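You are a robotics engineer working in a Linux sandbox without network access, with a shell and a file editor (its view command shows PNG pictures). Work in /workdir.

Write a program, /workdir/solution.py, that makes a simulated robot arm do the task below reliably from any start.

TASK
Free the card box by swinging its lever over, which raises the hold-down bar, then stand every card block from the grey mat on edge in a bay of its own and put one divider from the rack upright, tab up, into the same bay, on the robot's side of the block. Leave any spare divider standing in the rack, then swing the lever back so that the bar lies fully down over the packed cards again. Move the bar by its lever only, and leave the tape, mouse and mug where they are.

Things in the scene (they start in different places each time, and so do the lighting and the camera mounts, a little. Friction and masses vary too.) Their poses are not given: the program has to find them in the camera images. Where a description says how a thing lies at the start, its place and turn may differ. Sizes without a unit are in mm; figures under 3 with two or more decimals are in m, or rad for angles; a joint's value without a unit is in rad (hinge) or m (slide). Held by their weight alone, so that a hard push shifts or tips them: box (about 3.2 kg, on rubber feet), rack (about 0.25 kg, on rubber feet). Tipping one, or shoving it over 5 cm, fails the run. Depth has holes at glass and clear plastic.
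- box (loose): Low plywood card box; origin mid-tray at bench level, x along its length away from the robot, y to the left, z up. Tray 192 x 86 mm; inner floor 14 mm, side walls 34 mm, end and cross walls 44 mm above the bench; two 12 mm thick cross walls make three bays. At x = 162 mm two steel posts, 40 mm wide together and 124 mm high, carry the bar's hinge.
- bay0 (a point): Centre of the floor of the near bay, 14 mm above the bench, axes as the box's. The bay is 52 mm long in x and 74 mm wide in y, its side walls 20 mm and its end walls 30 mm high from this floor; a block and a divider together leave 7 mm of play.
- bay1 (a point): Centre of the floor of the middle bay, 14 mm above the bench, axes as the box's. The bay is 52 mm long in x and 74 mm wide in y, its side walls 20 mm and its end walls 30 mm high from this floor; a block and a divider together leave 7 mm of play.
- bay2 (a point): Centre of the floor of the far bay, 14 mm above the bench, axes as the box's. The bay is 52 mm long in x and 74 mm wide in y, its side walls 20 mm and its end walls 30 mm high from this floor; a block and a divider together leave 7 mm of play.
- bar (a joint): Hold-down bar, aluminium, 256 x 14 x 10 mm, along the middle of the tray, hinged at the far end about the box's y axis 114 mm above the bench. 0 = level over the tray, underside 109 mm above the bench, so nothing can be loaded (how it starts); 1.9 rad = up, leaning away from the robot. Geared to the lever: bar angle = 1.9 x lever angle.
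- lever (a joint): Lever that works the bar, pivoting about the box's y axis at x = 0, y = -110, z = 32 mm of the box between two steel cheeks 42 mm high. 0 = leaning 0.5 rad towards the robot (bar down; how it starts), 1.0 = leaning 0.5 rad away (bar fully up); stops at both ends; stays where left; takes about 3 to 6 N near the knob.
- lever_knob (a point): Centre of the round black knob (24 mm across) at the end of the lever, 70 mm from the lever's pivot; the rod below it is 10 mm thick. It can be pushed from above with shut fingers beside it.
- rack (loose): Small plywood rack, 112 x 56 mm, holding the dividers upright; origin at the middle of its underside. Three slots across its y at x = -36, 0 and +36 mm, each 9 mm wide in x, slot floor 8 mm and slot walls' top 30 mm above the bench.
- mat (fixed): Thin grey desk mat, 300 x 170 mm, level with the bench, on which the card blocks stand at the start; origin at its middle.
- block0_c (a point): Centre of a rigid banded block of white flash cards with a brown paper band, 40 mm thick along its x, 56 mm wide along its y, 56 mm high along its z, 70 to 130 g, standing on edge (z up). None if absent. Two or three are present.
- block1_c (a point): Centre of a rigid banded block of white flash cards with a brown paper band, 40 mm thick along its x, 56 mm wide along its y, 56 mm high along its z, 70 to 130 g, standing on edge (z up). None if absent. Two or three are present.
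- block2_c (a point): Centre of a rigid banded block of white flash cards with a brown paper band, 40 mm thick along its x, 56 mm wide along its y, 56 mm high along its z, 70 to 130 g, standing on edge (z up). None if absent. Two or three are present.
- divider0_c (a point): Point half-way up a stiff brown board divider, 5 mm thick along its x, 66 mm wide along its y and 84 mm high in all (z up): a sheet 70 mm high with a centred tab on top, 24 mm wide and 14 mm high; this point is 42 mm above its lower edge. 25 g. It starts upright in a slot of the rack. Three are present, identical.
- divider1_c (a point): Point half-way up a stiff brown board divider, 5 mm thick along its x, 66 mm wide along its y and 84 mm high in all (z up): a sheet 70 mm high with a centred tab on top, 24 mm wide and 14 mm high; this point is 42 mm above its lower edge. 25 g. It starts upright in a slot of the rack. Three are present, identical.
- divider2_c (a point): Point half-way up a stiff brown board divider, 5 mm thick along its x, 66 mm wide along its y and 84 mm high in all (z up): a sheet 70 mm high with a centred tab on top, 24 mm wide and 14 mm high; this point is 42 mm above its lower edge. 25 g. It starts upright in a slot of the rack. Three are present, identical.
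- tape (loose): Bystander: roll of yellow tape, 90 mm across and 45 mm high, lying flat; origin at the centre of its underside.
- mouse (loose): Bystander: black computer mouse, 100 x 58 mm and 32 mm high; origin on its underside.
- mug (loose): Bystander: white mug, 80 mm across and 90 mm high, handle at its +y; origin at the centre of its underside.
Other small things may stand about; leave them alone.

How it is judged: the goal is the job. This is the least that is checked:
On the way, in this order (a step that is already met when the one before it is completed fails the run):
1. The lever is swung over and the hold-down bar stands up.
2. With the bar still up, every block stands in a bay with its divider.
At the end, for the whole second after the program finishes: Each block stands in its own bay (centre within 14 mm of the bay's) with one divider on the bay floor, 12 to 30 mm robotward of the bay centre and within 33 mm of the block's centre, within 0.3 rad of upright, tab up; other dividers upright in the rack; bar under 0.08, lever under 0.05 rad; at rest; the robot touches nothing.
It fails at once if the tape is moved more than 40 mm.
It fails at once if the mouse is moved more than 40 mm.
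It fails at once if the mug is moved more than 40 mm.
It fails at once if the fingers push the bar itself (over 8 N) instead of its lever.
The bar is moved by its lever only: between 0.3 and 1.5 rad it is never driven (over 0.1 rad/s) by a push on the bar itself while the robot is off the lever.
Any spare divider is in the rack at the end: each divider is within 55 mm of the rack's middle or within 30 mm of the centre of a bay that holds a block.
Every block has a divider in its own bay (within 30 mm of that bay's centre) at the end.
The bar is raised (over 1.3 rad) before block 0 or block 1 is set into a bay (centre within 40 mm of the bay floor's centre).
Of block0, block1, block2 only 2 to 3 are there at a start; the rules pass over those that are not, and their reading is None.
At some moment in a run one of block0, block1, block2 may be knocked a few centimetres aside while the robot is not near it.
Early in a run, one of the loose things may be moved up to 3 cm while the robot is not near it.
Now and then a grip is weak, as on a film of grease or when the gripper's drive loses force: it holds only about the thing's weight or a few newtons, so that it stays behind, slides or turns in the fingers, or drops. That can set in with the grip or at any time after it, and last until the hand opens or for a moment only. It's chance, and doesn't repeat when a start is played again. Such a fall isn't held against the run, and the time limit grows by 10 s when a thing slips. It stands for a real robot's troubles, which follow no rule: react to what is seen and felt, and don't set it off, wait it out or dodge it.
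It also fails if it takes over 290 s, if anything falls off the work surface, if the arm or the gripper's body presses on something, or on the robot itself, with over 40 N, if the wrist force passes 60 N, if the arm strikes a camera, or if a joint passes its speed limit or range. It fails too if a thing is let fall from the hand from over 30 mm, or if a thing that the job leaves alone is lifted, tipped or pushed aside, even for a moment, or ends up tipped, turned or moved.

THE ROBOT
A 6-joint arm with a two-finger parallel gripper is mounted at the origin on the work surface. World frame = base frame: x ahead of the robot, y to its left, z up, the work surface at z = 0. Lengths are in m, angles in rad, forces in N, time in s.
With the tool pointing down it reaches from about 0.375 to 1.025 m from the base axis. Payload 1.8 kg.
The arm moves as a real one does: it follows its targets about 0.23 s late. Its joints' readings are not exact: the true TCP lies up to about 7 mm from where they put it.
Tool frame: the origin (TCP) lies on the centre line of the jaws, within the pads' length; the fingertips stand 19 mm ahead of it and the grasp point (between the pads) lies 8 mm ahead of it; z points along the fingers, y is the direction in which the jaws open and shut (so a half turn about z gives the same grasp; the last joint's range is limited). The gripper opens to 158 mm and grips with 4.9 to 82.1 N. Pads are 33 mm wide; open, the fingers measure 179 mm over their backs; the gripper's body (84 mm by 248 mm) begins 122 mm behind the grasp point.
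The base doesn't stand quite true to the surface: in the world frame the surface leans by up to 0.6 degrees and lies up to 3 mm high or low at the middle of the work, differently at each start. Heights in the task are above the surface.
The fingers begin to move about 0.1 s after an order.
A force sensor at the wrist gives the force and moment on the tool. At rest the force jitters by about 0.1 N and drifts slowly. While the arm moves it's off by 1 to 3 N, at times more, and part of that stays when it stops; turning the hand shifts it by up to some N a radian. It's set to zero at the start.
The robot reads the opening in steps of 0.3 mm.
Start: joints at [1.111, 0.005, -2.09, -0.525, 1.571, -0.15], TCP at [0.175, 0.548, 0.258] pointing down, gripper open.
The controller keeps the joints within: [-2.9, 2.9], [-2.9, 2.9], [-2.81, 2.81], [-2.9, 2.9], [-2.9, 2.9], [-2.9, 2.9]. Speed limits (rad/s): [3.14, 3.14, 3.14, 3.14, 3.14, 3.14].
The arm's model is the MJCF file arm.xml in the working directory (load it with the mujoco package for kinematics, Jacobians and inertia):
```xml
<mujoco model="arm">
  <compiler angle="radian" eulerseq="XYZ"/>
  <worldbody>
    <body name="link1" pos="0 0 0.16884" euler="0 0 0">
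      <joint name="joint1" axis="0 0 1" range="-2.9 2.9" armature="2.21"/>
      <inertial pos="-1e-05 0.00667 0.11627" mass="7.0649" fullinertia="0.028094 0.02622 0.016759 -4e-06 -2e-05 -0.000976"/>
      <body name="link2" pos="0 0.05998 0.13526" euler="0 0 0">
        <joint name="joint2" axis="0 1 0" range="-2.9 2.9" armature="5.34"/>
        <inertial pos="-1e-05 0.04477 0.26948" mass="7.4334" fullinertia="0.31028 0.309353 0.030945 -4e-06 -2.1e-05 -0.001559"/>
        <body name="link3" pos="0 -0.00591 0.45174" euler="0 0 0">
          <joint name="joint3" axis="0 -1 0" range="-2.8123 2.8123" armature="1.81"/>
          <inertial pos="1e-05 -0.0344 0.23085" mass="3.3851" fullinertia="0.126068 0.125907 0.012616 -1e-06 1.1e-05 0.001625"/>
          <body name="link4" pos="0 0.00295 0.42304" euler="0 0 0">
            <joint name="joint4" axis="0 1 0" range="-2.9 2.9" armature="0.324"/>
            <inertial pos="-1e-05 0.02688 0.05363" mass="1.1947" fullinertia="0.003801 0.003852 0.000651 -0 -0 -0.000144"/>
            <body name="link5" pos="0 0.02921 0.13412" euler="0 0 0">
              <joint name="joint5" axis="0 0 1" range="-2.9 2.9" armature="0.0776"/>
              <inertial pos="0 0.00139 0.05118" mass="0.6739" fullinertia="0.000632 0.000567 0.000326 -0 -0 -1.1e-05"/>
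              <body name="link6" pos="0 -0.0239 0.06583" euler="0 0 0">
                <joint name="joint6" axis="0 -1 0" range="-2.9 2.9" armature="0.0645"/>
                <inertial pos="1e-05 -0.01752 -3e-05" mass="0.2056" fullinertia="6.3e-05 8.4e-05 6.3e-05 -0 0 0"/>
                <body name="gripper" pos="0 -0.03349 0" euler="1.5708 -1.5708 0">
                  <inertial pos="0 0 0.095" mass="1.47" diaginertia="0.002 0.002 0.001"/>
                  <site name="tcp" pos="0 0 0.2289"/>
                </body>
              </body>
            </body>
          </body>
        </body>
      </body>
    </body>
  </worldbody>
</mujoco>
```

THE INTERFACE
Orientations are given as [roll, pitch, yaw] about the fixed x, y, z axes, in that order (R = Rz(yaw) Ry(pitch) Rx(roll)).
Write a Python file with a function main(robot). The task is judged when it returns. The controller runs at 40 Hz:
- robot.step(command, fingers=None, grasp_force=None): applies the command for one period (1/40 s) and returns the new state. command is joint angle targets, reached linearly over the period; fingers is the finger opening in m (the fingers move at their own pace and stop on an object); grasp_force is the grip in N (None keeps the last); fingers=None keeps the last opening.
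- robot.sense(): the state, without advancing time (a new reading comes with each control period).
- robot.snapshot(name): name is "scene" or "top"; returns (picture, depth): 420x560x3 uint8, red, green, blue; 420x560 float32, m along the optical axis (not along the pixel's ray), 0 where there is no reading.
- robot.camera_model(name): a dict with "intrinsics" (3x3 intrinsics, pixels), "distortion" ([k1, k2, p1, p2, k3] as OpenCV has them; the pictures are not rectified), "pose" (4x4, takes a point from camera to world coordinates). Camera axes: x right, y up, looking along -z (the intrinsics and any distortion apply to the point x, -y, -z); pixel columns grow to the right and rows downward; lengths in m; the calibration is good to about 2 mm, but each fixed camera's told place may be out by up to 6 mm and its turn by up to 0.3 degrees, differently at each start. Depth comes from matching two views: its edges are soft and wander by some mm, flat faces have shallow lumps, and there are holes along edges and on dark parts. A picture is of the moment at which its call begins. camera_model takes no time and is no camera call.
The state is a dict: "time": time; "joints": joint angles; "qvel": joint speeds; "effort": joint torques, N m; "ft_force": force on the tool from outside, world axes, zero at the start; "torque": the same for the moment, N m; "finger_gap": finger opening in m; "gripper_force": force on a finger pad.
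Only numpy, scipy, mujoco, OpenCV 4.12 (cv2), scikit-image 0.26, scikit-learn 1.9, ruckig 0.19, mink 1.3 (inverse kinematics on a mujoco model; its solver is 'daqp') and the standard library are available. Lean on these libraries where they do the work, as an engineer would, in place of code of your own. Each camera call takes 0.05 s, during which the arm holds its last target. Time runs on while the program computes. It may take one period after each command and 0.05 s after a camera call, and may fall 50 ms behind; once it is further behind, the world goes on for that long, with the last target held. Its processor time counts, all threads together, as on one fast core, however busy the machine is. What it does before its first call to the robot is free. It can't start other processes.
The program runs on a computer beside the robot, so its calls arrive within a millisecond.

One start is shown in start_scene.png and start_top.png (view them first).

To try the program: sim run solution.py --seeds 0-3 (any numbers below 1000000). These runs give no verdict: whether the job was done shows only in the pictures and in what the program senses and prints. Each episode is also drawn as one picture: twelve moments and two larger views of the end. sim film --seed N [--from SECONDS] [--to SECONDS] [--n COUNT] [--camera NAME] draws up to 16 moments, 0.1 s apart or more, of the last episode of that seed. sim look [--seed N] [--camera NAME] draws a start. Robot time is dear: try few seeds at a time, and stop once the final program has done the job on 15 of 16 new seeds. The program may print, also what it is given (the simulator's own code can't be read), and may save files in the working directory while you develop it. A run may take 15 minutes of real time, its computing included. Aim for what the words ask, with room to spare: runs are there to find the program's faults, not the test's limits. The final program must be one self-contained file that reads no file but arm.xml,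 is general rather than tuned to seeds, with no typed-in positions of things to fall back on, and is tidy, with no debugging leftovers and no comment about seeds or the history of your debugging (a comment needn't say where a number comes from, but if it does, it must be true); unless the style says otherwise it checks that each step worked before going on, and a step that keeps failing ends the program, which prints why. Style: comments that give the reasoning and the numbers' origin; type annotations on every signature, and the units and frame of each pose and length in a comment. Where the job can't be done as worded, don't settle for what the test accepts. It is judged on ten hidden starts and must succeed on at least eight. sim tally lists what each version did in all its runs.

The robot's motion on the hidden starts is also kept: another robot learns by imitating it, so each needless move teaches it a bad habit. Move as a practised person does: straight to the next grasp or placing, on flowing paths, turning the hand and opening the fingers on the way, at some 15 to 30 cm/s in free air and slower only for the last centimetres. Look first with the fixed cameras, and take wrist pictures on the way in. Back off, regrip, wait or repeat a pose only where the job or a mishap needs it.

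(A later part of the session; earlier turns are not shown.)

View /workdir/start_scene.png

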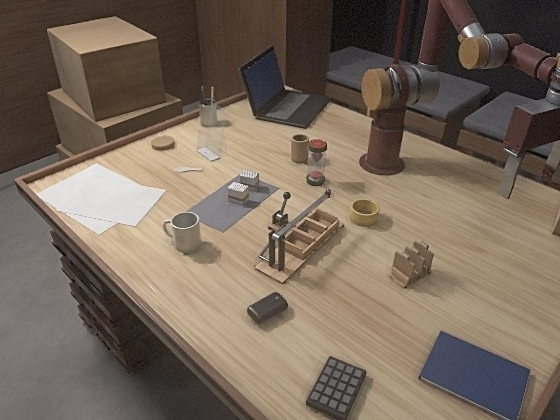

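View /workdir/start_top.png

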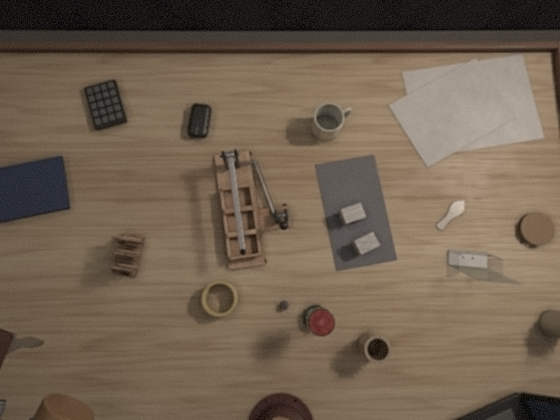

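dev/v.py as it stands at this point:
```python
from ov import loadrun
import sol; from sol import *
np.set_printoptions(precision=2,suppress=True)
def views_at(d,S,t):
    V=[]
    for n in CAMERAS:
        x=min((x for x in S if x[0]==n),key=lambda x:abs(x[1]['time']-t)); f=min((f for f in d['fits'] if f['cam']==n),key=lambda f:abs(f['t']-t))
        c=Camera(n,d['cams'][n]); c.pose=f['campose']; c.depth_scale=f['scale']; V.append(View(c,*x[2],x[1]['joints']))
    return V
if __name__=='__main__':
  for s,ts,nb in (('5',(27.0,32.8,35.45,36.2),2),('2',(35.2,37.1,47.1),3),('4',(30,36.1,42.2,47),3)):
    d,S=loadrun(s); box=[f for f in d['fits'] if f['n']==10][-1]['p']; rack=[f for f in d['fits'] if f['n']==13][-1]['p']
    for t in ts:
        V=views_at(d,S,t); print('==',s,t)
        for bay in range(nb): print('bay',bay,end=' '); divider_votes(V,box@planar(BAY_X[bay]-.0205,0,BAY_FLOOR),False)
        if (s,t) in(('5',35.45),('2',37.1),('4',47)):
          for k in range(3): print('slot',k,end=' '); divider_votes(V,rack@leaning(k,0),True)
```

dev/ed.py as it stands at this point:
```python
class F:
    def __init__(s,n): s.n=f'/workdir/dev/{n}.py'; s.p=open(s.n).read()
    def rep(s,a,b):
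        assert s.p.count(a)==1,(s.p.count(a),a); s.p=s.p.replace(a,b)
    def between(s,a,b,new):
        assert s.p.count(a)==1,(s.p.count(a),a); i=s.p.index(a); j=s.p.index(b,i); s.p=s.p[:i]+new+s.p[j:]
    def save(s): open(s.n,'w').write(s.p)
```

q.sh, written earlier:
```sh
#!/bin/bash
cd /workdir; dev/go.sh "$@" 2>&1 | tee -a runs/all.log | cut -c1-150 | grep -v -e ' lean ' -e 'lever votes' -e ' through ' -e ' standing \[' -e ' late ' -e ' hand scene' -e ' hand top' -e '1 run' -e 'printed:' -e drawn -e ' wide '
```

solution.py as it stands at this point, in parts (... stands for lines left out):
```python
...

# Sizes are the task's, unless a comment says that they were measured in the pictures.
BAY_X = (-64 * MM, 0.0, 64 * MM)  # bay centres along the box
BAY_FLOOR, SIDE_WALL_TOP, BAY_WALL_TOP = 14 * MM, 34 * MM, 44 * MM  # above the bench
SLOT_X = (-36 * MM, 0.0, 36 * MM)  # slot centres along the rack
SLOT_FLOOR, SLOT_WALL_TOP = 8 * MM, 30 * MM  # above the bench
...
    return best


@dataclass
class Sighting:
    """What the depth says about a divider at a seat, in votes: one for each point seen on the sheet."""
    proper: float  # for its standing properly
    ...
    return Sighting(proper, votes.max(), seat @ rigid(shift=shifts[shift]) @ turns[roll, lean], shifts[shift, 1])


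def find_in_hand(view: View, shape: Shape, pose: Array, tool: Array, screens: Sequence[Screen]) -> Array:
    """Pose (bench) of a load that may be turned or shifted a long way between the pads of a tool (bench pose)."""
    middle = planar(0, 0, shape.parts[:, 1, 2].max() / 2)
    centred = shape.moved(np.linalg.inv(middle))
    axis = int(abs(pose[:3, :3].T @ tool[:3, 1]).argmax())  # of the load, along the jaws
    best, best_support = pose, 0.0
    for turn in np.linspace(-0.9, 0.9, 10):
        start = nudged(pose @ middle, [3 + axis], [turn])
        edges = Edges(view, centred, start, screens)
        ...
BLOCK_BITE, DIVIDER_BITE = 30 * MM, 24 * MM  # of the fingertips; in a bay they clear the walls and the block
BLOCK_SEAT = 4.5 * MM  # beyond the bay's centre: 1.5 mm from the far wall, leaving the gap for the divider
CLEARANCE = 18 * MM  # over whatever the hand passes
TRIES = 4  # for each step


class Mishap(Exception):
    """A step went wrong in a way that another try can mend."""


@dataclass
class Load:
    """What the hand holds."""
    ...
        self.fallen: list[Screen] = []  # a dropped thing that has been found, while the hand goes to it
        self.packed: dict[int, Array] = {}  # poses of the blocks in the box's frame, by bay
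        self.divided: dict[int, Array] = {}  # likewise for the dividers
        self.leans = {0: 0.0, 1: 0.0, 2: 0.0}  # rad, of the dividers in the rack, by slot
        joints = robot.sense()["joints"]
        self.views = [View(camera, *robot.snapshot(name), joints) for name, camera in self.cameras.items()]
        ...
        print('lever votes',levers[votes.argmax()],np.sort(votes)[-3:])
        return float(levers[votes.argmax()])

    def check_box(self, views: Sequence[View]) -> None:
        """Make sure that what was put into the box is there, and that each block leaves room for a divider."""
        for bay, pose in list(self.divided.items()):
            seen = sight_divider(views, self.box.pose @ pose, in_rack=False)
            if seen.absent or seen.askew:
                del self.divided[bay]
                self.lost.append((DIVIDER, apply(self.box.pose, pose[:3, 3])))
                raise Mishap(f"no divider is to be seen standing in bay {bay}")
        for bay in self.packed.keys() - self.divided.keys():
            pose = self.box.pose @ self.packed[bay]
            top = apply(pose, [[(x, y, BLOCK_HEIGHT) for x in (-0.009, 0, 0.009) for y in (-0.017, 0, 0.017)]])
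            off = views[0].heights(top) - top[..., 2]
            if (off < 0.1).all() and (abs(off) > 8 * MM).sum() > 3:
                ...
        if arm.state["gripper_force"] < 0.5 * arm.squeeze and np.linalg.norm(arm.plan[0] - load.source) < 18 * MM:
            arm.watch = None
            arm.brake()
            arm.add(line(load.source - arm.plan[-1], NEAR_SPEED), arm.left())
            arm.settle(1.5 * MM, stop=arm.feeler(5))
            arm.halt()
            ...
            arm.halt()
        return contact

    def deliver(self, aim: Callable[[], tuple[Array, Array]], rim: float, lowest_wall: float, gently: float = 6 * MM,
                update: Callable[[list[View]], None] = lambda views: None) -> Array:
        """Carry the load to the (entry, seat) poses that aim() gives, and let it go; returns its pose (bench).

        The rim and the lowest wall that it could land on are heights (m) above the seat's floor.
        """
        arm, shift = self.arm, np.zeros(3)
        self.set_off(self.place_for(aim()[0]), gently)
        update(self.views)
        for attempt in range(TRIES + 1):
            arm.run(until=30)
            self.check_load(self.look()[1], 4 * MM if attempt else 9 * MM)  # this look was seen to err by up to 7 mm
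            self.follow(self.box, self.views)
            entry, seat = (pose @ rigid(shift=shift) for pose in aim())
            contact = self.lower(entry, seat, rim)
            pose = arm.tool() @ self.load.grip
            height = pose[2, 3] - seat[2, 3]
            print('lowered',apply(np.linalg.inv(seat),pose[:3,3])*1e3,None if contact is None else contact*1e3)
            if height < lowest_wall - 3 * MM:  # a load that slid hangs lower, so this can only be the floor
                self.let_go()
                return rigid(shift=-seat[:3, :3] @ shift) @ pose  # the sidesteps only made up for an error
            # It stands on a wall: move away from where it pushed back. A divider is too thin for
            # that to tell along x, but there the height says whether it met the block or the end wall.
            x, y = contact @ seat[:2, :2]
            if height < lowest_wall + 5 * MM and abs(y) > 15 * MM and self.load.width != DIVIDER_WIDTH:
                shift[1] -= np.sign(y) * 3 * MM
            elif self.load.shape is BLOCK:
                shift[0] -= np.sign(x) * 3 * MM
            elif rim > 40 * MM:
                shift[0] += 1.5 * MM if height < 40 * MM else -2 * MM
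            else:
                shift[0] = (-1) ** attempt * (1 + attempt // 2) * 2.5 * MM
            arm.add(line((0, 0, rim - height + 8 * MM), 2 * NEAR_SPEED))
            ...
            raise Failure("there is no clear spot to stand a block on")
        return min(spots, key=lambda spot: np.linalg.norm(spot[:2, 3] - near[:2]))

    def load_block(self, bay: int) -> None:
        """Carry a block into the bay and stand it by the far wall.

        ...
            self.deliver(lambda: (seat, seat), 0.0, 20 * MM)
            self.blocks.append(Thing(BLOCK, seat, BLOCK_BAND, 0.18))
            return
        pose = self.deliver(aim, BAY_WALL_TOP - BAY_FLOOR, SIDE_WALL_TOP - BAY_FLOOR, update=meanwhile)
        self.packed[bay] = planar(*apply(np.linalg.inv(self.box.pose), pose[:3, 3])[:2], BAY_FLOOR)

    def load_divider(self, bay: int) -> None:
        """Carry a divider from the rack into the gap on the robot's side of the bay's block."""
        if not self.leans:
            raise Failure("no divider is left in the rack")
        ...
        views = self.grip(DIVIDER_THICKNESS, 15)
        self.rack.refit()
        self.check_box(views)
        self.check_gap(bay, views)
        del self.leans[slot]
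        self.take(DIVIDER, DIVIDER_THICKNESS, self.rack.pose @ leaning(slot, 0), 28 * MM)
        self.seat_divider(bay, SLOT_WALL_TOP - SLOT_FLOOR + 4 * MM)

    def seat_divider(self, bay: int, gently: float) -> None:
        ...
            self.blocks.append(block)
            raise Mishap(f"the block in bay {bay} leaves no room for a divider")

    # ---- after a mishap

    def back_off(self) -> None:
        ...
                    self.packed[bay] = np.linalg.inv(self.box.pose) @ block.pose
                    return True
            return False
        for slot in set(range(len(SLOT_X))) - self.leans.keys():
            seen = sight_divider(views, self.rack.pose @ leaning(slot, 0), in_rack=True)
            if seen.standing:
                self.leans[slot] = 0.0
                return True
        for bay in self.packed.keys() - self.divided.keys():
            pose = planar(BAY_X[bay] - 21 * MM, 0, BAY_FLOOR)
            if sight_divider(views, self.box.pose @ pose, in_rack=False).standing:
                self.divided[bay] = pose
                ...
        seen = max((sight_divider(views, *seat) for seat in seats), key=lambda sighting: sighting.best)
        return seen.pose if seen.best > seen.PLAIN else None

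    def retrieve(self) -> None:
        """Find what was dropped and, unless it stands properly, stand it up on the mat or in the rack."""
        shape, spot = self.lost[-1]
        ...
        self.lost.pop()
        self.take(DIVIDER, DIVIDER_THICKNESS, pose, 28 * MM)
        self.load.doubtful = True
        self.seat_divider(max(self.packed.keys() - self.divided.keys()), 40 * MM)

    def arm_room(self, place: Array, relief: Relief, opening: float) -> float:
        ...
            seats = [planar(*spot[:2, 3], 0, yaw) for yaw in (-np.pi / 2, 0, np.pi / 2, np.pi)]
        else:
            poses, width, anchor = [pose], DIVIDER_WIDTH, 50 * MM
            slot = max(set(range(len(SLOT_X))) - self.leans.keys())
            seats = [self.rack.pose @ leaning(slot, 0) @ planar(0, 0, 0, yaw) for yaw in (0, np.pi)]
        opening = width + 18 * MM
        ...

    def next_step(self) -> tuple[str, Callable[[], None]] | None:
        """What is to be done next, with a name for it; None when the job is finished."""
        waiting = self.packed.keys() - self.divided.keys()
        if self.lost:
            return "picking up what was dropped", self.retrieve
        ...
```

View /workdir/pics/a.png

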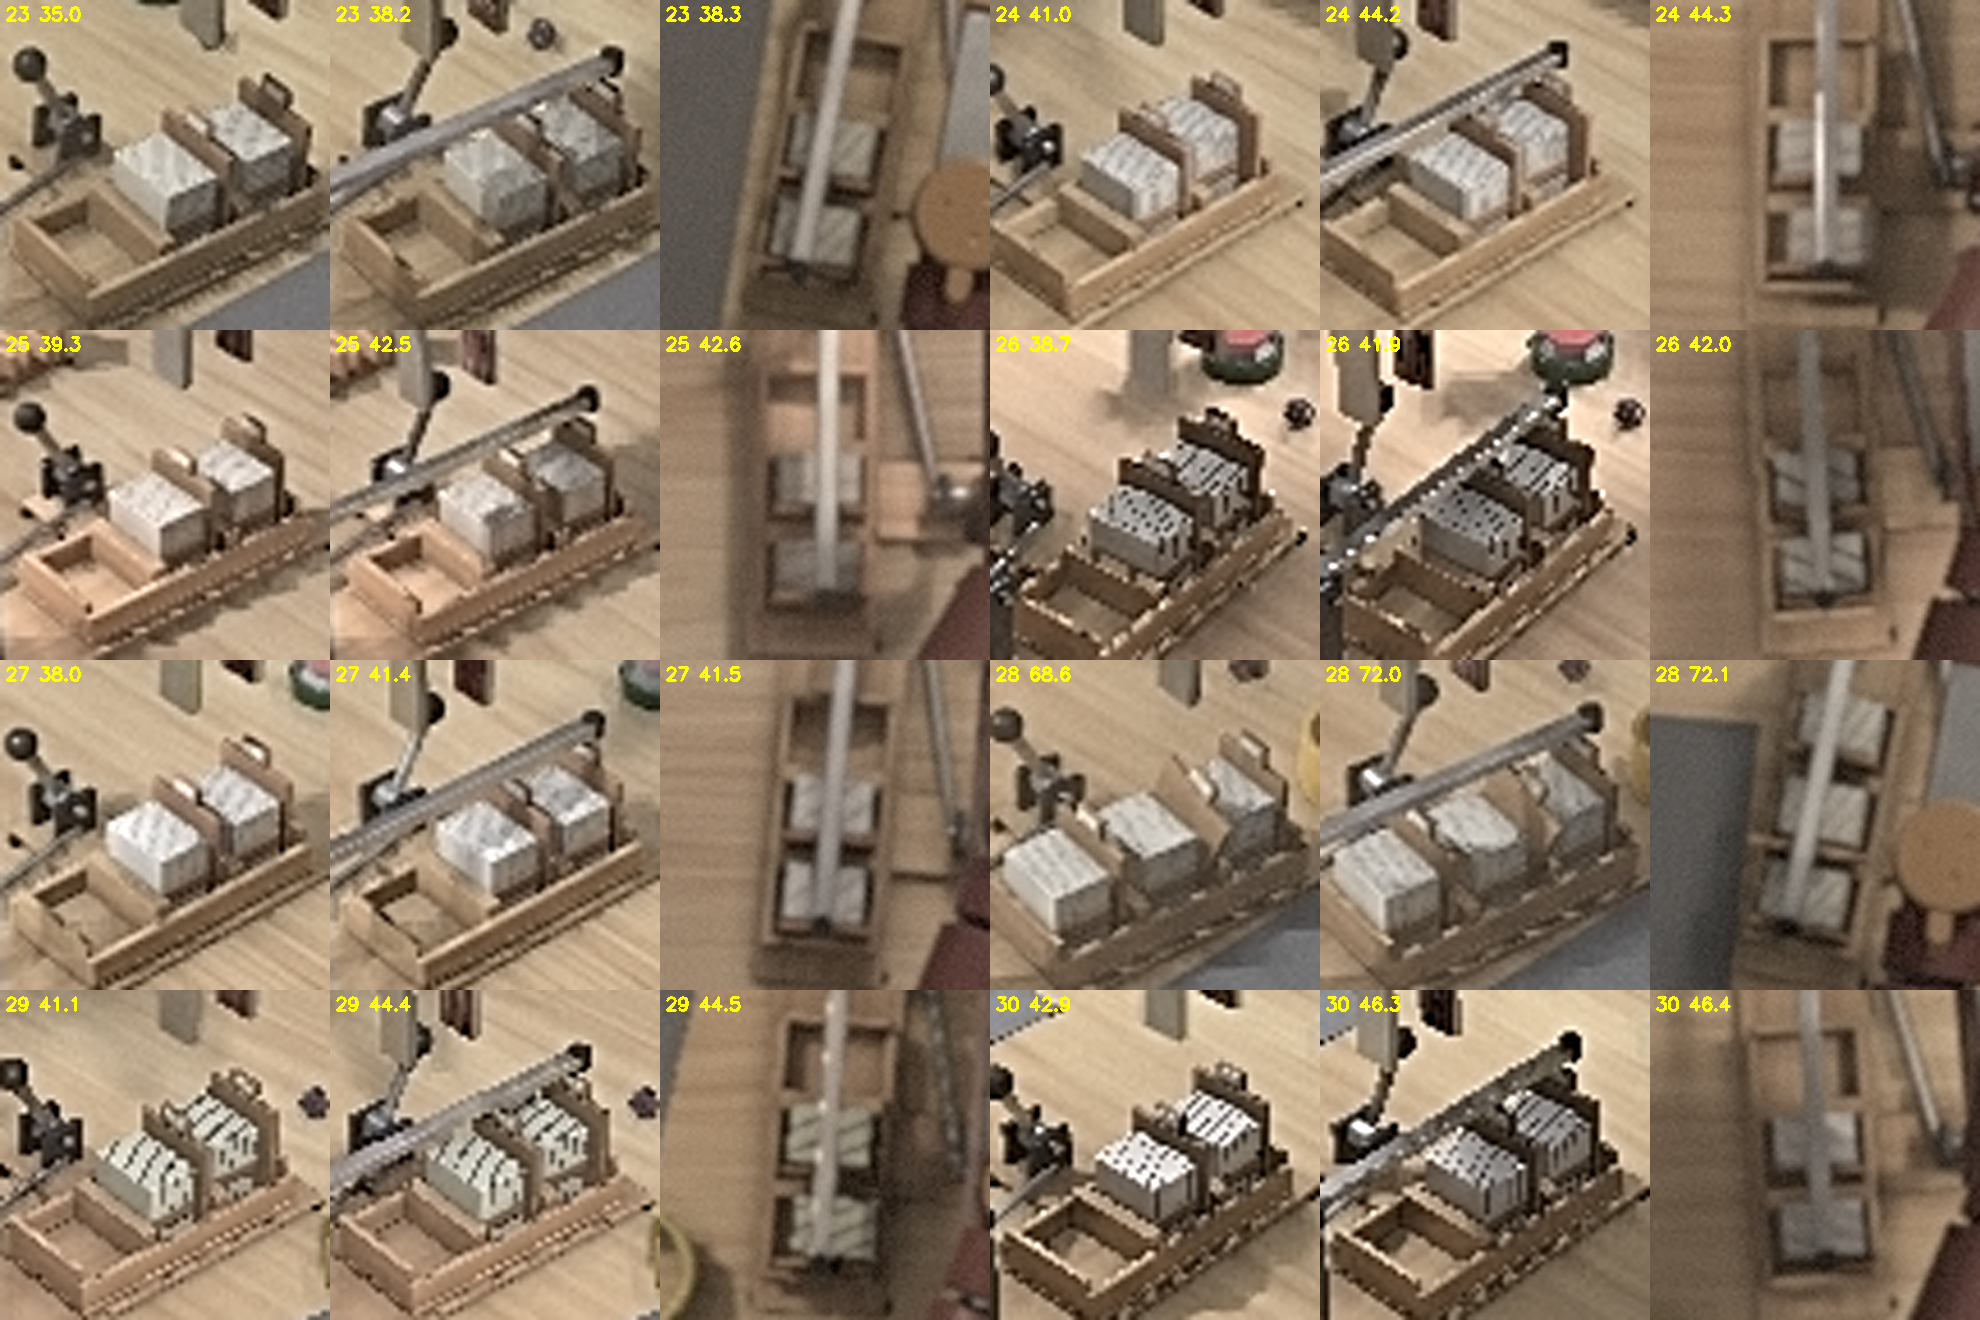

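```bash
cd /workdir/dev; cp ../solution.py sol.py; cat > v2.py <<'E'
import os,time; os.chdir('/workdir')
from v import *
sol.print=lambda *a:None
def poses(wall=37*MM,h=20*MM):
    out=[np.eye(4)]
    for side in (1,-1):
        for r in (.33,.45,.6,.75):
            out.append(rigid((side*r,0,0),(0,side*(wall-h/np.tan(r)),0))@planar(0,side*33*MM,0))
    return out
def test(V,seat,screens):
    t=time.time(); r=[]
    for P in poses():
        es=[Edges(v,DIVIDER,seat@P,screens) for v in V]
        p=fit(es,seat@P,{0:3*MM,1:4*MM,3:.06},5); r.append(mean_support(es,p))
    s=sight_divider(V,seat,False)
    print(np.array(r),'margin %.2f'%(r[0]-max(r[1:])),'votes %.1f %.1f %.0f'%(s.proper,s.best,s.aside*1e3),'%.0fms'%((time.time()-t)*1e3))
for s,ts,nb in (('28',(63.4,68.7),3),('5',(35.45,36.2),2),('23',(29.2,35.1),2),('24',(32.3,41.1),2),('25',(34.4,39.4),2),('26',(33.6,38.8),2),('27',(32.5,38.1),2),('29',(35.6,41.2),2),('30',(37.5,43),2)):
    d,S=loadrun(s); box=[f for f in d['fits'] if f['n']==10][-1]['p']
    scr=[(BOX_OPEN,box)]+[(BLOCK,box@planar(BAY_X[b]+.004,0,BAY_FLOOR)) for b in range(nb)]
    for t in ts:
        V=views_at(d,S,t)
        for bay in range(nb): print(s,t,'bay',bay,end=' '); test(V,box@planar(BAY_X[bay]-.0205,0,BAY_FLOOR),scr)
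E
python v2.py
```

```text
28 63.4 bay 0 [0.3  0.36 0.34 0.35 0.38 0.35 0.34 0.34 0.3 ] margin -0.08 votes -37.1 -33.6 -6 62ms
28 63.4 bay 1 [0.39 0.43 0.45 0.43 0.47 0.48 0.45 0.42 0.44] margin -0.09 votes 5.6 9.3 0 61ms
28 63.4 bay 2 [0.53 0.47 0.43 0.41 0.44 0.48 0.44 0.42 0.44] margin 0.06 votes 15.8 22.1 0 60ms
28 68.7 bay 0 [0.54 0.41 0.4  0.33 0.38 0.45 0.36 0.27 0.33] margin 0.09 votes 5.1 6.5 -6 56ms
28 68.7 bay 1 [0.31 0.31 0.35 0.35 0.37 0.43 0.32 0.27 0.23] margin -0.12 votes 9.9 15.1 12 34ms
28 68.7 bay 2 [0.51 0.41 0.4  0.34 0.38 0.51 0.33 0.37 0.35] margin -0.00 votes 8.0 10.6 0 36ms
5 35.45 bay 0 [0.35 0.41 0.28 0.25 0.28 0.31 0.31 0.33 0.35] margin -0.06 votes 0.6 11.9 -30 50ms
5 35.45 bay 1 [0.53 0.38 0.49 0.48 0.49 0.44 0.34 0.32 0.31] margin 0.03 votes 6.4 9.1 0 51ms
5 36.2 bay 0 [0.36 0.42 0.37 0.28 0.32 0.38 0.37 0.42 0.4 ] margin -0.06 votes 1.7 7.6 -24 51ms
5 36.2 bay 1 [0.58 0.38 0.43 0.39 0.39 0.46 0.37 0.38 0.35] margin 0.11 votes 5.4 8.9 6 51ms
23 29.2 bay 0 [0.31 0.32 0.35 0.31 0.33 0.33 0.31 0.31 0.32] margin -0.04 votes -36.4 -33.6 0 40ms
23 29.2 bay 1 [0.51 0.39 0.46 0.41 0.45 0.43 0.43 0.4  0.4 ] margin 0.05 votes 14.1 16.3 6 49ms
23 35.1 bay 0 [0.61 0.41 0.45 0.37 0.38 0.46 0.39 0.36 0.4 ] margin 0.15 votes 8.8 8.9 0 51ms
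23 35.1 bay 1 [0.51 0.37 0.34 0.33 0.38 0.37 0.36 0.28 0.33] margin 0.14 votes 6.6 8.9 0 49ms
24 32.3 bay 0 [0.3  0.35 0.31 0.29 0.32 0.29 0.29 0.34 0.28] margin -0.06 votes -39.9 -33.6 -12 55ms
24 32.3 bay 1 [0.51 0.47 0.39 0.37 0.4  0.41 0.42 0.41 0.42] margin 0.04 votes 13.4 16.3 -6 53ms
24 41.1 bay 0 [0.58 0.52 0.44 0.37 0.38 0.45 0.44 0.4  0.43] margin 0.06 votes 9.0 11.6 -6 53ms
24 41.1 bay 1 [0.5  0.47 0.39 0.35 0.42 0.46 0.44 0.44 0.45] margin 0.04 votes 13.4 17.5 0 54ms
25 34.4 bay 0 [0.33 0.32 0.35 0.31 0.31 0.33 0.35 0.28 0.31] margin -0.03 votes -28.0 -24.5 -18 56ms
25 34.4 bay 1 [0.49 0.41 0.45 0.41 0.38 0.49 0.41 0.36 0.38] margin -0.00 votes 9.7 14.3 6 54ms
25 39.4 bay 0 [0.55 0.43 0.42 0.42 0.39 0.47 0.4  0.33 0.38] margin 0.08 votes 4.3 8.9 6 52ms
25 39.4 bay 1 [0.47 0.44 0.43 0.4  0.42 0.46 0.39 0.36 0.38] margin 0.01 votes 10.0 14.2 0 53ms
26 33.6 bay 0 [0.43 0.44 0.44 0.42 0.43 0.39 0.42 0.45 0.49] margin -0.06 votes -37.1 -32.9 -6 58ms
26 33.6 bay 1 [0.63 0.54 0.47 0.46 0.47 0.5  0.48 0.45 0.51] margin 0.08 votes 13.9 17.5 -6 53ms
26 38.8 bay 0 [0.59 0.52 0.46 0.37 0.34 0.46 0.45 0.44 0.41] margin 0.07 votes 6.0 8.0 0 53ms
26 38.8 bay 1 [0.46 0.41 0.35 0.36 0.37 0.41 0.39 0.37 0.47] margin -0.01 votes 12.3 16.0 0 53ms
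27 32.5 bay 0 [0.32 0.32 0.32 0.29 0.31 0.3  0.29 0.27 0.28] margin 0.01 votes -35.7 -32.2 -12 53ms
27 32.5 bay 1 [0.53 0.42 0.43 0.44 0.44 0.45 0.41 0.38 0.41] margin 0.08 votes 14.4 20.0 0 52ms
27 38.1 bay 0 [0.54 0.43 0.29 0.27 0.3  0.44 0.45 0.39 0.39] margin 0.10 votes 5.6 7.4 0 50ms
27 38.1 bay 1 [0.54 0.41 0.4  0.41 0.42 0.42 0.44 0.43 0.45] margin 0.09 votes 10.6 12.7 6 49ms
29 35.6 bay 0 [0.33 0.35 0.36 0.35 0.37 0.32 0.35 0.35 0.34] margin -0.04 votes -33.6 -27.3 -18 55ms
29 35.6 bay 1 [0.54 0.46 0.41 0.4  0.44 0.46 0.4  0.36 0.36] margin 0.08 votes 14.0 19.5 0 45ms
29 41.2 bay 0 [0.56 0.47 0.37 0.38 0.36 0.47 0.47 0.49 0.46] margin 0.07 votes 6.5 8.9 -6 35ms
29 41.2 bay 1 [0.51 0.36 0.38 0.35 0.4  0.47 0.44 0.4  0.44] margin 0.05 votes 8.1 11.8 -6 35ms
30 37.5 bay 0 [0.32 0.35 0.35 0.32 0.35 0.28 0.32 0.31 0.31] margin -0.03 votes -32.2 -32.2 -6 38ms
30 37.5 bay 1 [0.56 0.47 0.47 0.45 0.47 0.52 0.44 0.42 0.44] margin 0.04 votes 16.9 22.7 6 36ms
30 43 bay 0 [0.55 0.44 0.41 0.36 0.31 0.47 0.39 0.46 0.54] margin 0.02 votes 4.4 6.4 0 35ms
30 43 bay 1 [0.56 0.46 0.41 0.4  0.44 0.5  0.45 0.44 0.48] margin 0.07 votes 15.6 18.7 0 35ms
```

```bash
cd /workdir/dev; python - <<'E'
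from ed import F
f=F('p2')
f.between("@dataclass\nclass Sighting:","def find_in_hand(",'''def divider_votes(views: Sequence[View], seat: Array, in_rack: bool) -> tuple[float, Array]:
    """Evidence for a divider in the plane of a seat (bench pose) in a slot or beside a block, and its rough pose.

    Points spread over the sheet vote for a pose where the depth shows a surface at them, and
    against it where a camera sees through them.
    """
    sheet = np.array([(0, y, z) for y in range(-28, 29, 8) for z in (35, 47, 58, 66)] + [(0, y, 79) for y in (-7, 0, 7)]) * MM
    middle = planar(0, 0, 40 * MM)
    leans, rolls = ((-0.15, 0, 0.15), (0,)) if in_rack else ((-0.08, 0), (0, -0.3, 0.3, -0.6, 0.6))
    turns = [rigid((0, lean, 0)) @ middle @ rigid((roll, 0, 0)) @ np.linalg.inv(middle) for lean in leans for roll in rolls]
    shifts = np.array([(0, y, z) for z in ((3,) if in_rack else (3, 11, 19)) for y in range(-36, 37, 6)]) * MM
    local = np.array([apply(turn, sheet) for turn in turns])[:, None] + shifts[:, None]
    exposed = local[..., 2] > (30 * MM if in_rack else BLOCK_HEIGHT + 6 * MM)  # lower down, any surface would do
    votes = np.zeros(local.shape[:2])
    for view in views:
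        behind = np.nan_to_num(view.behind(apply(seat, local).reshape(-1, len(sheet), 3)), nan=-1).reshape(exposed.shape)
        votes += (np.maximum(1 - (behind / (18 * MM)) ** 2, 0) * exposed - 0.7 * (behind > 30 * MM)).sum(2)
    print('votes',votes.max(),shifts[votes.max(0).argmax()]*1e3)
    return float(votes.max()), seat @ planar(0, shifts[votes.max(0).argmax(), 1], 0)


def find_stuck(views: Sequence[View], seat: Array, screens: Sequence[Screen]) -> Array | None:
    """Pose (bench) of the divider at a seat in a bay if it is stuck on a side wall; None if it stands properly."""
    wall_y, wall_z = BAY_WIDTH / 2, SIDE_WALL_TOP - BAY_FLOOR
    # Stuck, it has one lower corner on the floor and its lower edge on the wall's top.
    starts = [seat] + [seat @ rigid((side * roll, 0, 0), (0, side * (wall_y - wall_z / np.tan(roll)), 0))
                       @ planar(0, side * DIVIDER_WIDTH / 2, 0) for side in (1, -1) for roll in (0.33, 0.45, 0.6, 0.75)]
    poses, support = [], []
    for start in starts:
        edge_sets = [Edges(view, DIVIDER, start, screens) for view in views]
        poses.append(fit(edge_sets, start, {0: 3 * MM, 1: 4 * MM, 3: 0.06}, 5))
        support.append(mean_support(edge_sets, poses[-1]))
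    print('stuck?',np.array(support))
    # A stuck pose was seen to lead by 0.06 or more where it was true, and by 0.01 at most where not.
    return poses[np.argmax(support)] if max(support) > support[0] + 0.035 else None


''')
f.rep("np.linspace(-0.9, 0.9, 10)","np.linspace(-0.3, 0.3, 5)")
f.save()
f=F('p1')
f.rep("BAY_FLOOR, SIDE_WALL_TOP","BAY_LENGTH, BAY_WIDTH = 52 * MM, 74 * MM\nBAY_FLOOR, SIDE_WALL_TOP")
f.save()

f=F('p3')
f.rep("""TRIES = 4  # for each step
""","""TRIES = 4  # for each step
VOTES = 5  # in divider_votes a hidden seat was seen to get about 0, an empty one -6 or less, a divider 6 or more
""")
f.rep("""        self.leans = {0""","""        self.unsure: set[int] = set()  # bays whose divider was let go before it was felt to be right down
        self.leans = {0""")
f.between("        for bay, pose in list(self.divided.items()):","                del self.divided[bay]","""        for bay, pose in list(self.divided.items()):
            votes = divider_votes(views, self.box.pose @ pose, in_rack=False)[0]
            if votes < -VOTES or (bay in self.unsure and self.stuck_in(bay, views) is not None):
""")
f.rep('''        """Make sure that what was put into the box is there, and that each block leaves room for a divider."""''','''        """Make sure that what was put into the box stands there."""''')
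f.rep("""    def check_box(""",'''    def gap_in(self, bay: int) -> Array:
        """Pose (bench) of a divider in the middle of the gap that a well placed block leaves in a bay."""
        return self.box.pose @ planar(BAY_X[bay] + (BLOCK_SEAT - (BLOCK_THICKNESS + BAY_LENGTH) / 2) / 2, 0, BAY_FLOOR)

    def stuck_in(self, bay: int, views: Sequence[View]) -> Array | None:
        """Pose (bench) of the bay's divider if it is stuck askew."""
        screens = [(self.box.shape, self.box.pose)] + [(BLOCK, self.box.pose @ pose) for pose in self.packed.values()]
        self.arm.tick()
        pose = find_stuck(views, self.gap_in(bay), screens)
        self.arm.tick()
        return pose

    def waiting(self) -> list[int]:
        """The bays that have a block but no divider, the farthest first."""
        return sorted(self.packed.keys() - self.divided.keys(), reverse=True)

    def face(self, bay: int) -> float:
        """How far the bay's block reaches towards the robot (x in the box's frame, m)."""
        return float(apply(self.packed[bay], BLOCK.corners[0])[:, 0].min())

    def cramped(self, bay: int) -> bool:
        """Whether the bay's block leaves a divider less than 2 mm of play."""
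        return self.face(bay) - (BAY_X[bay] - BAY_LENGTH / 2) < DIVIDER_THICKNESS + 2 * MM

    def follow_packed(self, views: Sequence[View]) -> None:
        """Notice if a block that still waits for its divider has been knocked about in its bay."""
        for bay in self.waiting():
            block = Thing(BLOCK, self.box.pose @ self.packed[bay], PACKED_BAND, 0.08)
            others = [screen for screen in self.contents() if not np.allclose(screen[1], block.pose)]
            block.measure(views, [(self.box.shape, self.box.pose), *others], self.box.pose @ planar(BAY_X[bay] - 2 * MM, 0, BAY_FLOOR))
            seen = np.linalg.inv(self.box.pose) @ block.pose
            print('block in bay',bay,(seen-self.packed[bay])[:2,3]*1e3,yaw_of(seen))
            # Within the pictures' noise, where the hand left it is the better guess.
            if np.linalg.norm((seen - self.packed[bay])[:2, 3]) > 3.5 * MM or abs(yaw_of(seen)) > 0.09:
                self.packed[bay] = seen
            self.arm.tick()

    def check_box(''')
f.rep("""        for bay in self.packed.keys() - self.divided.keys():
            pose = self.box.pose @ self.packed[bay]
""","""        for bay in self.waiting():
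            pose = self.box.pose @ self.packed[bay]
""")
f.between("    def deliver(","            # It stands on a wall",'''    def deliver(self, aim: Callable[[], tuple[Array, Array]], rim: float, lowest_wall: float, gently: float = 6 * MM,
                update: Callable[[list[View], int], None] = lambda views, attempt: None) -> Array:
        """Carry the load to the (entry, seat) poses that aim() gives, and let it go; returns its pose (bench).

        The rim and the lowest wall that it could land on are heights (m) above the seat's floor.
        """
        arm, load, shift = self.arm, self.load, np.zeros(3)
        self.set_off(self.place_for(aim()[0]), gently)
        update(self.views, 0)
        for attempt in range(TRIES + 1):
            arm.run(until=30)
            views = self.look()
            # This look was seen to err by up to 7 mm for a block, and by more for a divider, which
            # hardly stands out from the wood. So it has its full say only once something is amiss.
            if attempt or load.doubtful or load.shape is BLOCK:
                self.check_load(views[1], 4 * MM if attempt else 9 * MM)
            self.follow(self.box, views)
            if attempt:
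                update(views, attempt)
            entry, seat = (pose @ rigid(shift=shift) for pose in aim())
            contact = self.lower(entry, seat, rim)
            pose = arm.tool() @ load.grip
            height = pose[2, 3] - seat[2, 3]
            print('lowered',apply(np.linalg.inv(seat),pose[:3,3])*1e3,None if contact is None else contact*1e3)
            x, y = np.zeros(2) if contact is None else contact @ seat[:2, :2]
            on_side_wall = 9 * MM < height < lowest_wall + 9 * MM and abs(y) > 15 * MM and load.width == DIVIDER_THICKNESS
            # A load that has slid hangs lower, so it meets the floor early.
            if height < lowest_wall - 3 * MM and not on_side_wall or height < lowest_wall + 5 * MM and attempt > 1:
                self.let_go()
                return rigid(shift=-seat[:3, :3] @ shift) @ pose  # the sidesteps only made up for an error
''')
f.rep("""            x, y = contact @ seat[:2, :2]
            if height < lowest_wall + 5 * MM and abs(y) > 15 * MM and self.load.width != DIVIDER_WIDTH:
""","""            if on_side_wall:
""")
f.rep("elif self.load.shape is BLOCK:","elif load.shape is BLOCK:")
f.between("    def load_block(","    def load_divider(",'''    def take_block(self, block: Thing) -> Grasp:
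        """Go to a standing block and grip it; returns how."""
        grasp = self.block_grasp(block)[0]

        def update(views: list[View]) -> None:
            nonlocal grasp
            self.follow_blocks(views)
            self.arm.tick()
            block.measure(views, [(self.box.shape, self.box.pose), *self.contents()])
            grasp = self.block_grasp(block)[0]
            self.arm.opening = grasp.opening

        on_mat = block.pose[2, 3] == 0
        if not self.approach(lambda: grasp.place(), grasp.opening, BLOCK_BITE + 8 * MM, update, wary=on_mat):
            self.lose(block)
            raise Mishap("the fingers met something on the way down to the block")
        yaw = self.arm.plan[-1, 3] - np.pi / 2 * grasp.crosswise
        self.grip(grasp.width, 25)
        block.refit()
        self.blocks.remove(block)
        self.take(BLOCK, grasp.width, planar(*block.pose[:3, 3], yaw), grasp.width + 20 * MM)
        return grasp

    def note_packed(self, pose: Array) -> Array:
        """The pose in the box's frame of a thing that was let go at this pose (bench) over a bay's floor."""
        return planar(*apply(np.linalg.inv(self.box.pose), pose[:3, 3])[:2], BAY_FLOOR)

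    def load_block(self, bay: int) -> None:
        """Carry a block into the bay and stand it by the far wall.

        A block that can only be taken crosswise is first moved to a clear spot on the mat.
        """
        def aim() -> tuple[Array, Array]:
            # It enters in the middle, since joint friction can make the hand veer by 2 or 3 mm.
            return tuple(self.box.pose @ planar(BAY_X[bay] + x, 0, BAY_FLOOR) for x in (0, BLOCK_SEAT))

        def update(views: list[View], attempt: int) -> None:
            if not attempt:
                self.follow(self.box, views)
                self.follow_rack(views)

        self.follow_blocks(self.views)
        # The least cramped goes first, and among equals the nearest to the robot.
        block = min(self.blocks, key=lambda block: (max(self.block_grasp(block)[1], 1), block.pose[0, 3]))
        if self.take_block(block).crosswise:
            yaw = yaw_of(self.arm.tool() @ self.load.grip)
            seat = planar(*self.free_spot(block.pose[:3, 3])[:3, 3], np.pi * round(yaw / np.pi))
            self.deliver(lambda: (seat, seat), 0.0, 20 * MM)
            self.blocks.append(Thing(BLOCK, seat, BLOCK_BAND, 0.18))
        else:
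            self.packed[bay] = self.note_packed(self.deliver(aim, BAY_WALL_TOP - BAY_FLOOR, SIDE_WALL_TOP - BAY_FLOOR, update=update))

    def reseat_block(self, bay: int) -> None:
        """Lift the bay's block just off the floor and move it back to the far wall."""
        arm, pose = self.arm, self.packed.pop(bay)
        block = Thing(BLOCK, self.box.pose @ pose, PACKED_BAND, 0.08)
        self.blocks.append(block)
        try:
            self.take_block(block)
        except Mishap:
            if block in self.blocks:
                self.lose(block)
            raise
        seat = self.box.pose @ planar(BAY_X[bay] + BLOCK_SEAT, 0, BAY_FLOOR)
        arm.add(line((0, 0, 3 * MM), NEAR_SPEED))
        arm.add(line((self.place_for(seat) - arm.plan[0]) * (1, 1, 0, 1, 0), NEAR_SPEED / 2), 4)
        arm.add(line((0, 0, -2.5 * MM), NEAR_SPEED), arm.left() - 4)
        arm.run(until=arm.left() - 14, stop=arm.feeler(15))  # it may rub on the near wall at first
        if not arm.settle(0.7 * MM, stop=arm.feeler(6)):
            arm.halt()
        self.packed[bay] = self.note_packed(arm.tool() @ self.load.grip)
        print('reseated',(self.packed[bay][:2,3]-(BAY_X[bay],0))*1e3)
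        self.let_go()
        if self.cramped(bay):
            raise Mishap("the block will not move to the far wall")

''')
f.rep('''    def load_divider(self, bay: int) -> None:
        """Carry a divider from the rack into the gap on the robot's side of the bay's block."""''','''    def load_divider(self) -> None:
        """Take a divider from the rack, and stand it on the robot's side of a block that has none."""''')
f.rep("""        self.check_gap(bay, views)
""","""        self.follow_packed(views)
        if all(self.cramped(bay) for bay in self.waiting()):
            raise Mishap("a block has been knocked into the divider's gap")
""")
f.between("        self.seat_divider(bay, SLOT_WALL_TOP","    # ---- after a mishap",'''        self.seat_divider(SLOT_WALL_TOP - SLOT_FLOOR + 4 * MM)

    def seat_divider(self, gently: float) -> None:
        """Draw the held divider out gently for this far (m), and stand it in the farthest gap that is free."""
        bay = min(self.waiting(), key=self.cramped)

        def aim() -> tuple[Array, Array]:
            # It passes the block's top edge well clear, and the lower end wall hugging the block.
            touching = self.face(bay) - DIVIDER_THICKNESS / 2
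            return tuple(self.box.pose @ planar(touching - gap, 0, BAY_FLOOR) for gap in (5 * MM, 1.5 * MM))

        def update(views: list[View], attempt: int) -> None:
            if attempt:
                self.follow_packed(views)
                if self.cramped(bay):
                    self.rack_divider()
                    raise Mishap("a block has been knocked into the divider's gap")

        doubtful = self.load.doubtful
        pose = self.deliver(aim, BLOCK_HEIGHT, SIDE_WALL_TOP - BAY_FLOOR, gently, update)
        self.divided[bay] = self.note_packed(pose)
        if doubtful or pose[2, 3] > BAY_FLOOR + 3 * MM:
            self.unsure.add(bay)

    def rack_divider(self) -> None:
        """Stand the held divider in a free slot of the rack."""
        slot = max(self.free_slots())
        seat = self.rack.pose @ leaning(slot, 0)
        seat = seat @ planar(0, 0, 0, np.pi * (seat[:3, 0] @ (self.arm.tool() @ self.load.grip)[:3, 0] < 0))
        self.deliver(lambda: (seat, seat), SLOT_WALL_TOP - SLOT_FLOOR, SLOT_WALL_TOP - SLOT_FLOOR)
        self.leans[slot] = 0.0

    def free_slots(self) -> set[int]:
        """The rack's slots that hold no divider."""
        return set(range(len(SLOT_X))) - self.leans.keys()

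''')
f.between("""        for slot in set(range(len(SLOT_X))) - self.leans.keys():
            seen""","    def retrieve(",'''        for slot in self.free_slots():
            seat = self.rack.pose @ leaning(slot, 0)
            votes, pose = divider_votes(views, seat, in_rack=True)
            if votes > 2 * VOTES and np.linalg.norm((pose - seat)[:3, 3]) < 7 * MM:
                self.leans[slot] = 0.0
                return True
        for bay in self.waiting():
            if divider_votes(views, self.gap_in(bay), in_rack=False)[0] > VOTES and self.stuck_in(bay, views) is None:
                self.divided[bay] = self.note_packed(self.gap_in(bay))
                self.unsure.add(bay)
                return True
        return False

    def find_askew(self, views: Sequence[View]) -> Array | None:
        """Rough pose (bench) of a divider that is stuck in a gap beside a block, or stands aside in a slot."""
        for bay in self.waiting():
            if divider_votes(views, self.gap_in(bay), in_rack=False)[0] > VOTES:
                return self.stuck_in(bay, views)
        for slot in self.free_slots():
            votes, pose = divider_votes(views, self.rack.pose @ leaning(slot, 0), in_rack=True)
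            if votes > 2 * VOTES:
                return pose
        return None

''')
f.rep("self.seat_divider(max(self.packed.keys() - self.divided.keys()), 40 * MM)","self.seat_divider(40 * MM)")
f.rep("slot = max(set(range(len(SLOT_X))) - self.leans.keys())","slot = max(self.free_slots())")
f.between("        waiting = self.packed.keys()","    def run(",'''        waiting = self.waiting()
        if self.lost:
            return "picking up what was dropped", self.retrieve
        if not self.blocks and not waiting:
            return ("shutting the box", lambda: self.swing(0.0)) if self.lever > 0 else None
        if self.lever < 1:
            return "opening the box", lambda: self.swing(1.0)
        for bay in filter(self.cramped, waiting):
            return f"making room for the divider in bay {bay}", lambda: self.reseat_block(bay)
        if self.blocks:  # all blocks go in first: that saves turning the hand, and no divider is in their way
            bay = min(set(range(len(BAY_X))) - self.packed.keys())
            return f"putting a block into bay {bay}", lambda: self.load_block(bay)
        return f"putting in divider {len(self.divided) + 1}", self.load_divider

''')
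f.rep("arm.add(line(load.source - arm.plan[-1], NEAR_SPEED), arm.left())","arm.add(line(load.source - arm.plan[-1], 0.7 * NEAR_SPEED), arm.left())")
f.save()
E
cd ..; dev/q.sh 28 31 32 | grep -v -e ' grip \[' 
```

```text
seed 28: ran (67.4 s, 0.65 s of it while the program computed)
  peaks (forces smoothed over 0.04 s; joint_speed as a share of its limit): {'wrist_N': 23.16, 'joint_speed': 0.63}
      0.00 box 0.381 blocks [0.85 0.8  0.77]
      0.00 rack [(0.63, 0.22), (0.41, 0.08), (0.38, 0.16), (0.34, 0.24)]
      6.14 lever short -1.466 [-9.25  1.27 12.07]
     10.97 in hand [ 0.19 -0.    0.95] [ 0. -0. -0.] 23 0.609 0.031
     12.89 lowered [ 0.57 -0.1   0.91] None
     16.64 in hand [0.57 0.   1.15] [ 0.   -0.01  0.  ] 21 0.638 0.03
     18.37 lowered [ 0.17 -0.29  1.09] None
     21.99 in hand [0.93 0.   0.83] [ 0.   -0.02 -0.  ] 21 0.647 0.027
     23.72 lowered [-0.52 -0.47  0.67] None
     27.59 block in bay 2 [ 1.3  -0.62] -0.004
     27.62 block in bay 1 [ 1.21 -0.08] -0.001
     27.64 block in bay 0 [0.5  0.53] 0.001
     28.37 While putting in divider 1: the grip went weak, so the load was set back.
     29.52 votes 12.877 [0. 0. 3.]
     31.32 block in bay 2 [ 1.23 -0.62] -0.002
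     31.34 block in bay 1 [ 0.95 -0.21] -0.002
     31.37 block in bay 0 [0.3 0.3] -0.009
     35.17 lowered [-0.63 -0.06  0.95] None
     38.57 votes 24.311 [ 0. -6. 11.]
     38.57 While putting in divider 2: the block in bay 1 is not standing on its floor.
     39.92 in bay? 1 0.605 [[-0.92  0.92 -1.75 -3.9 ]]
     44.22 reseated [ 3.26 -0.49]
     48.67 votes 21.012 [ 0. -6. 11.]
     48.67 block in bay 1 [ 1.32 -1.13] -0.027
     48.69 block in bay 0 [0.1  0.54] 0.0
     52.47 contact [-3.52 -2.3  10.09] 5.158
     52.47 lowered [0.89 0.13 5.66] [27.45 50.78]
     55.92 votes 24.047 [ 0. -6. 11.]
     55.92 votes 17.078 [ 0.  0. 11.]
     55.94 stuck? [0.45 0.36 0.41 0.41 0.45 0.43 0.41 0.39 0.38]
     55.97 block in bay 0 [0.16 0.37] -0.011
     59.97 lowered [-0.59 -0.08  1.02] None
     61.32 votes 10.574 [ 0.  0. 11.]
     61.32 votes 9.989 [ 0.  0. 11.]
     61.34 stuck? [0.46 0.31 0.35 0.32 0.39 0.37 0.32 0.27 0.29]
     61.37 votes 10.126 [ 0.  0. 11.]
     64.44 lever short -0.257 [ 9.08 -1.38 -3.49]
     65.84 Done: the box is packed and shut. [ 2.62  3.12 -4.18 -0.55  0.81  2.57 -1.29  4.13 -1.26  0.18  1.53 -0.99 -0.32 -0.51]
    weak force: 27.57:3.5 27.84:2.3 27.92:2.1 27.99:2.1 28.07:2.1 28.14:2.1 48.64:2.6 50.74:1.8
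seed 31: ran (56.64 s, 0.59 s of it while the program computed)
  peaks (forces smoothed over 0.04 s; joint_speed as a share of its limit): {'wrist_N': 21.12, 'joint_speed': 0.62}
      0.00 box 0.373 blocks [0.86 0.79 0.75]
      0.00 rack [(0.63, 0.24), (0.42, 0.12), (0.39, 0.06), (0.38, 0.22)]
      6.36 lever short -2.372 [-9.42  1.62  9.57]
     11.13 in hand [-1.26 -0.    0.66] [ 0.    0.03 -0.  ] 23 0.575 0.017
     13.21 lowered [ 0.92 -0.09  1.06] None
     17.08 in hand [ 0.19 -0.    0.44] [ 0. -0.  0.] 23 0.579 0.0
     18.71 lowered [-0.53 -0.15  0.75] None
     22.86 in hand [-0.31 -0.   -0.1 ] [ 0.    0.01 -0.  ] 24 0.58 0.0
     24.46 lowered [-0.45 -0.16  1.04] None
     28.01 block in bay 2 [1.07 0.38] 0.023
     28.03 block in bay 1 [ 0.66 -0.03] -0.015
     28.06 block in bay 0 [0.18 0.45] -0.0
     31.53 contact [-2.25  1.2   6.56] 18.195
     31.53 lowered [ 0.83  0.33 18.7 ] [ 16.4  -53.68]
     32.48 in hand [ 0.   -6.44  1.26] [-0.09  0.   -0.  ] 18 0.566 0.077
     32.53 block in bay 2 [1.66 0.91] -0.015
     32.56 block in bay 1 [ 0.3  -0.86] 0.006
     32.58 block in bay 0 [-0.78 -0.19] 0.037
     34.43 lowered [-0.59 -0.06  0.95] None
     37.93 votes 15.586 [ 0.  0. 11.]
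     37.93 block in bay 1 [ 0.57 -0.23] -0.01
     37.96 block in bay 0 [0.2  0.47] -0.009
     41.88 lowered [-0.59 -0.05  0.99] None
     45.31 votes 16.18 [ 0. -6. 11.]
     45.31 votes 19.552 [ 0.  0. 11.]
     45.31 block in bay 0 [ 0.14 -0.03] -0.007
     49.23 lowered [-0.58 -0.02  1.03] None
     50.58 votes 5.975 [0. 6. 3.]
     50.58 votes 10.605 [ 0.  0. 11.]
     50.58 votes 7.993 [ 0. -6.  3.]
     53.71 lever short -0.899 [ 8.94 -0.36 -2.72]
     55.11 Done: the box is packed and shut. [ 1.38  2.4  -5.63 -1.3  -1.15 -0.3  -4.08 10.99  4.06 -1.38  0.56 -0.35 -0.76 -0.13]
seed 32: ran (58.18 s, 0.65 s of it while the program computed)
  peaks (forces smoothed over 0.04 s; joint_speed as a share of its limit): {'wrist_N': 18.37, 'joint_speed': 0.36}
      0.00 box 0.404 blocks [0.84 0.83 0.44]
      0.00 rack [(0.68, 0.28), (0.49, 0.2), (0.45, 0.2), (0.4, 0.03)]
      6.07 lever short -0.969 [-9.06  1.04  9.62]
     11.27 in hand [ 1.19 -0.    0.03] [-0.   -0.03 -0.  ] 26 0.512 0.019
     12.89 lowered [-0.31 -0.2   0.89] None
     18.37 in hand [5.4  0.   0.33] [-0.   -0.14  0.  ] 20 0.498 0.007
     20.44 lowered [0.55 0.07 0.93] None
     24.04 block in bay 1 [-1.08 -1.85] 0.003
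     24.07 block in bay 0 [ 0.47 -3.85] -0.012
     26.77 contact [-9.57 -0.58 17.38] 54.664
     26.77 lowered [ 0.97  1.91 55.17] [85.95 13.34]
     27.39 in hand [-0.    3.81  3.1 ] [ 0.05  0.   -0.  ] 18 0.658 0.013
     27.44 block in bay 1 [-10.55   0.83] 0.023
     27.47 block in bay 0 [ 0.03 -0.71] 0.037
     30.34 lowered [-0.61 -0.11  0.92] None
     30.57 While putting in divider 1: a block has been knocked into the divider's gap.
     36.02 reseated [ 3.46 -0.05]
     39.57 block in bay 1 [ 1.04 -1.47] 0.005
     39.59 block in bay 0 [-0.34  0.12] -0.007
     43.49 lowered [-0.56 -0.11  1.02] None
     46.87 votes 20.029 [ 0.  6. 11.]
     46.87 block in bay 0 [-0.13  0.22] -0.003
     50.79 lowered [-0.53 -0.15  1.04] None
     52.21 votes 10.728 [ 0.  6. 11.]
     52.21 votes 6.685 [ 0. -6.  3.]
     55.26 lever short 0.073 [ 9.32 -1.44 -4.3 ]
     56.63 Done: the box is packed and shut. [ 2.78  1.19 -4.64  1.56  1.23  2.11 -2.17  1.34 -1.24  2.57  1.26  0.88 -2.28 -0.46]
```

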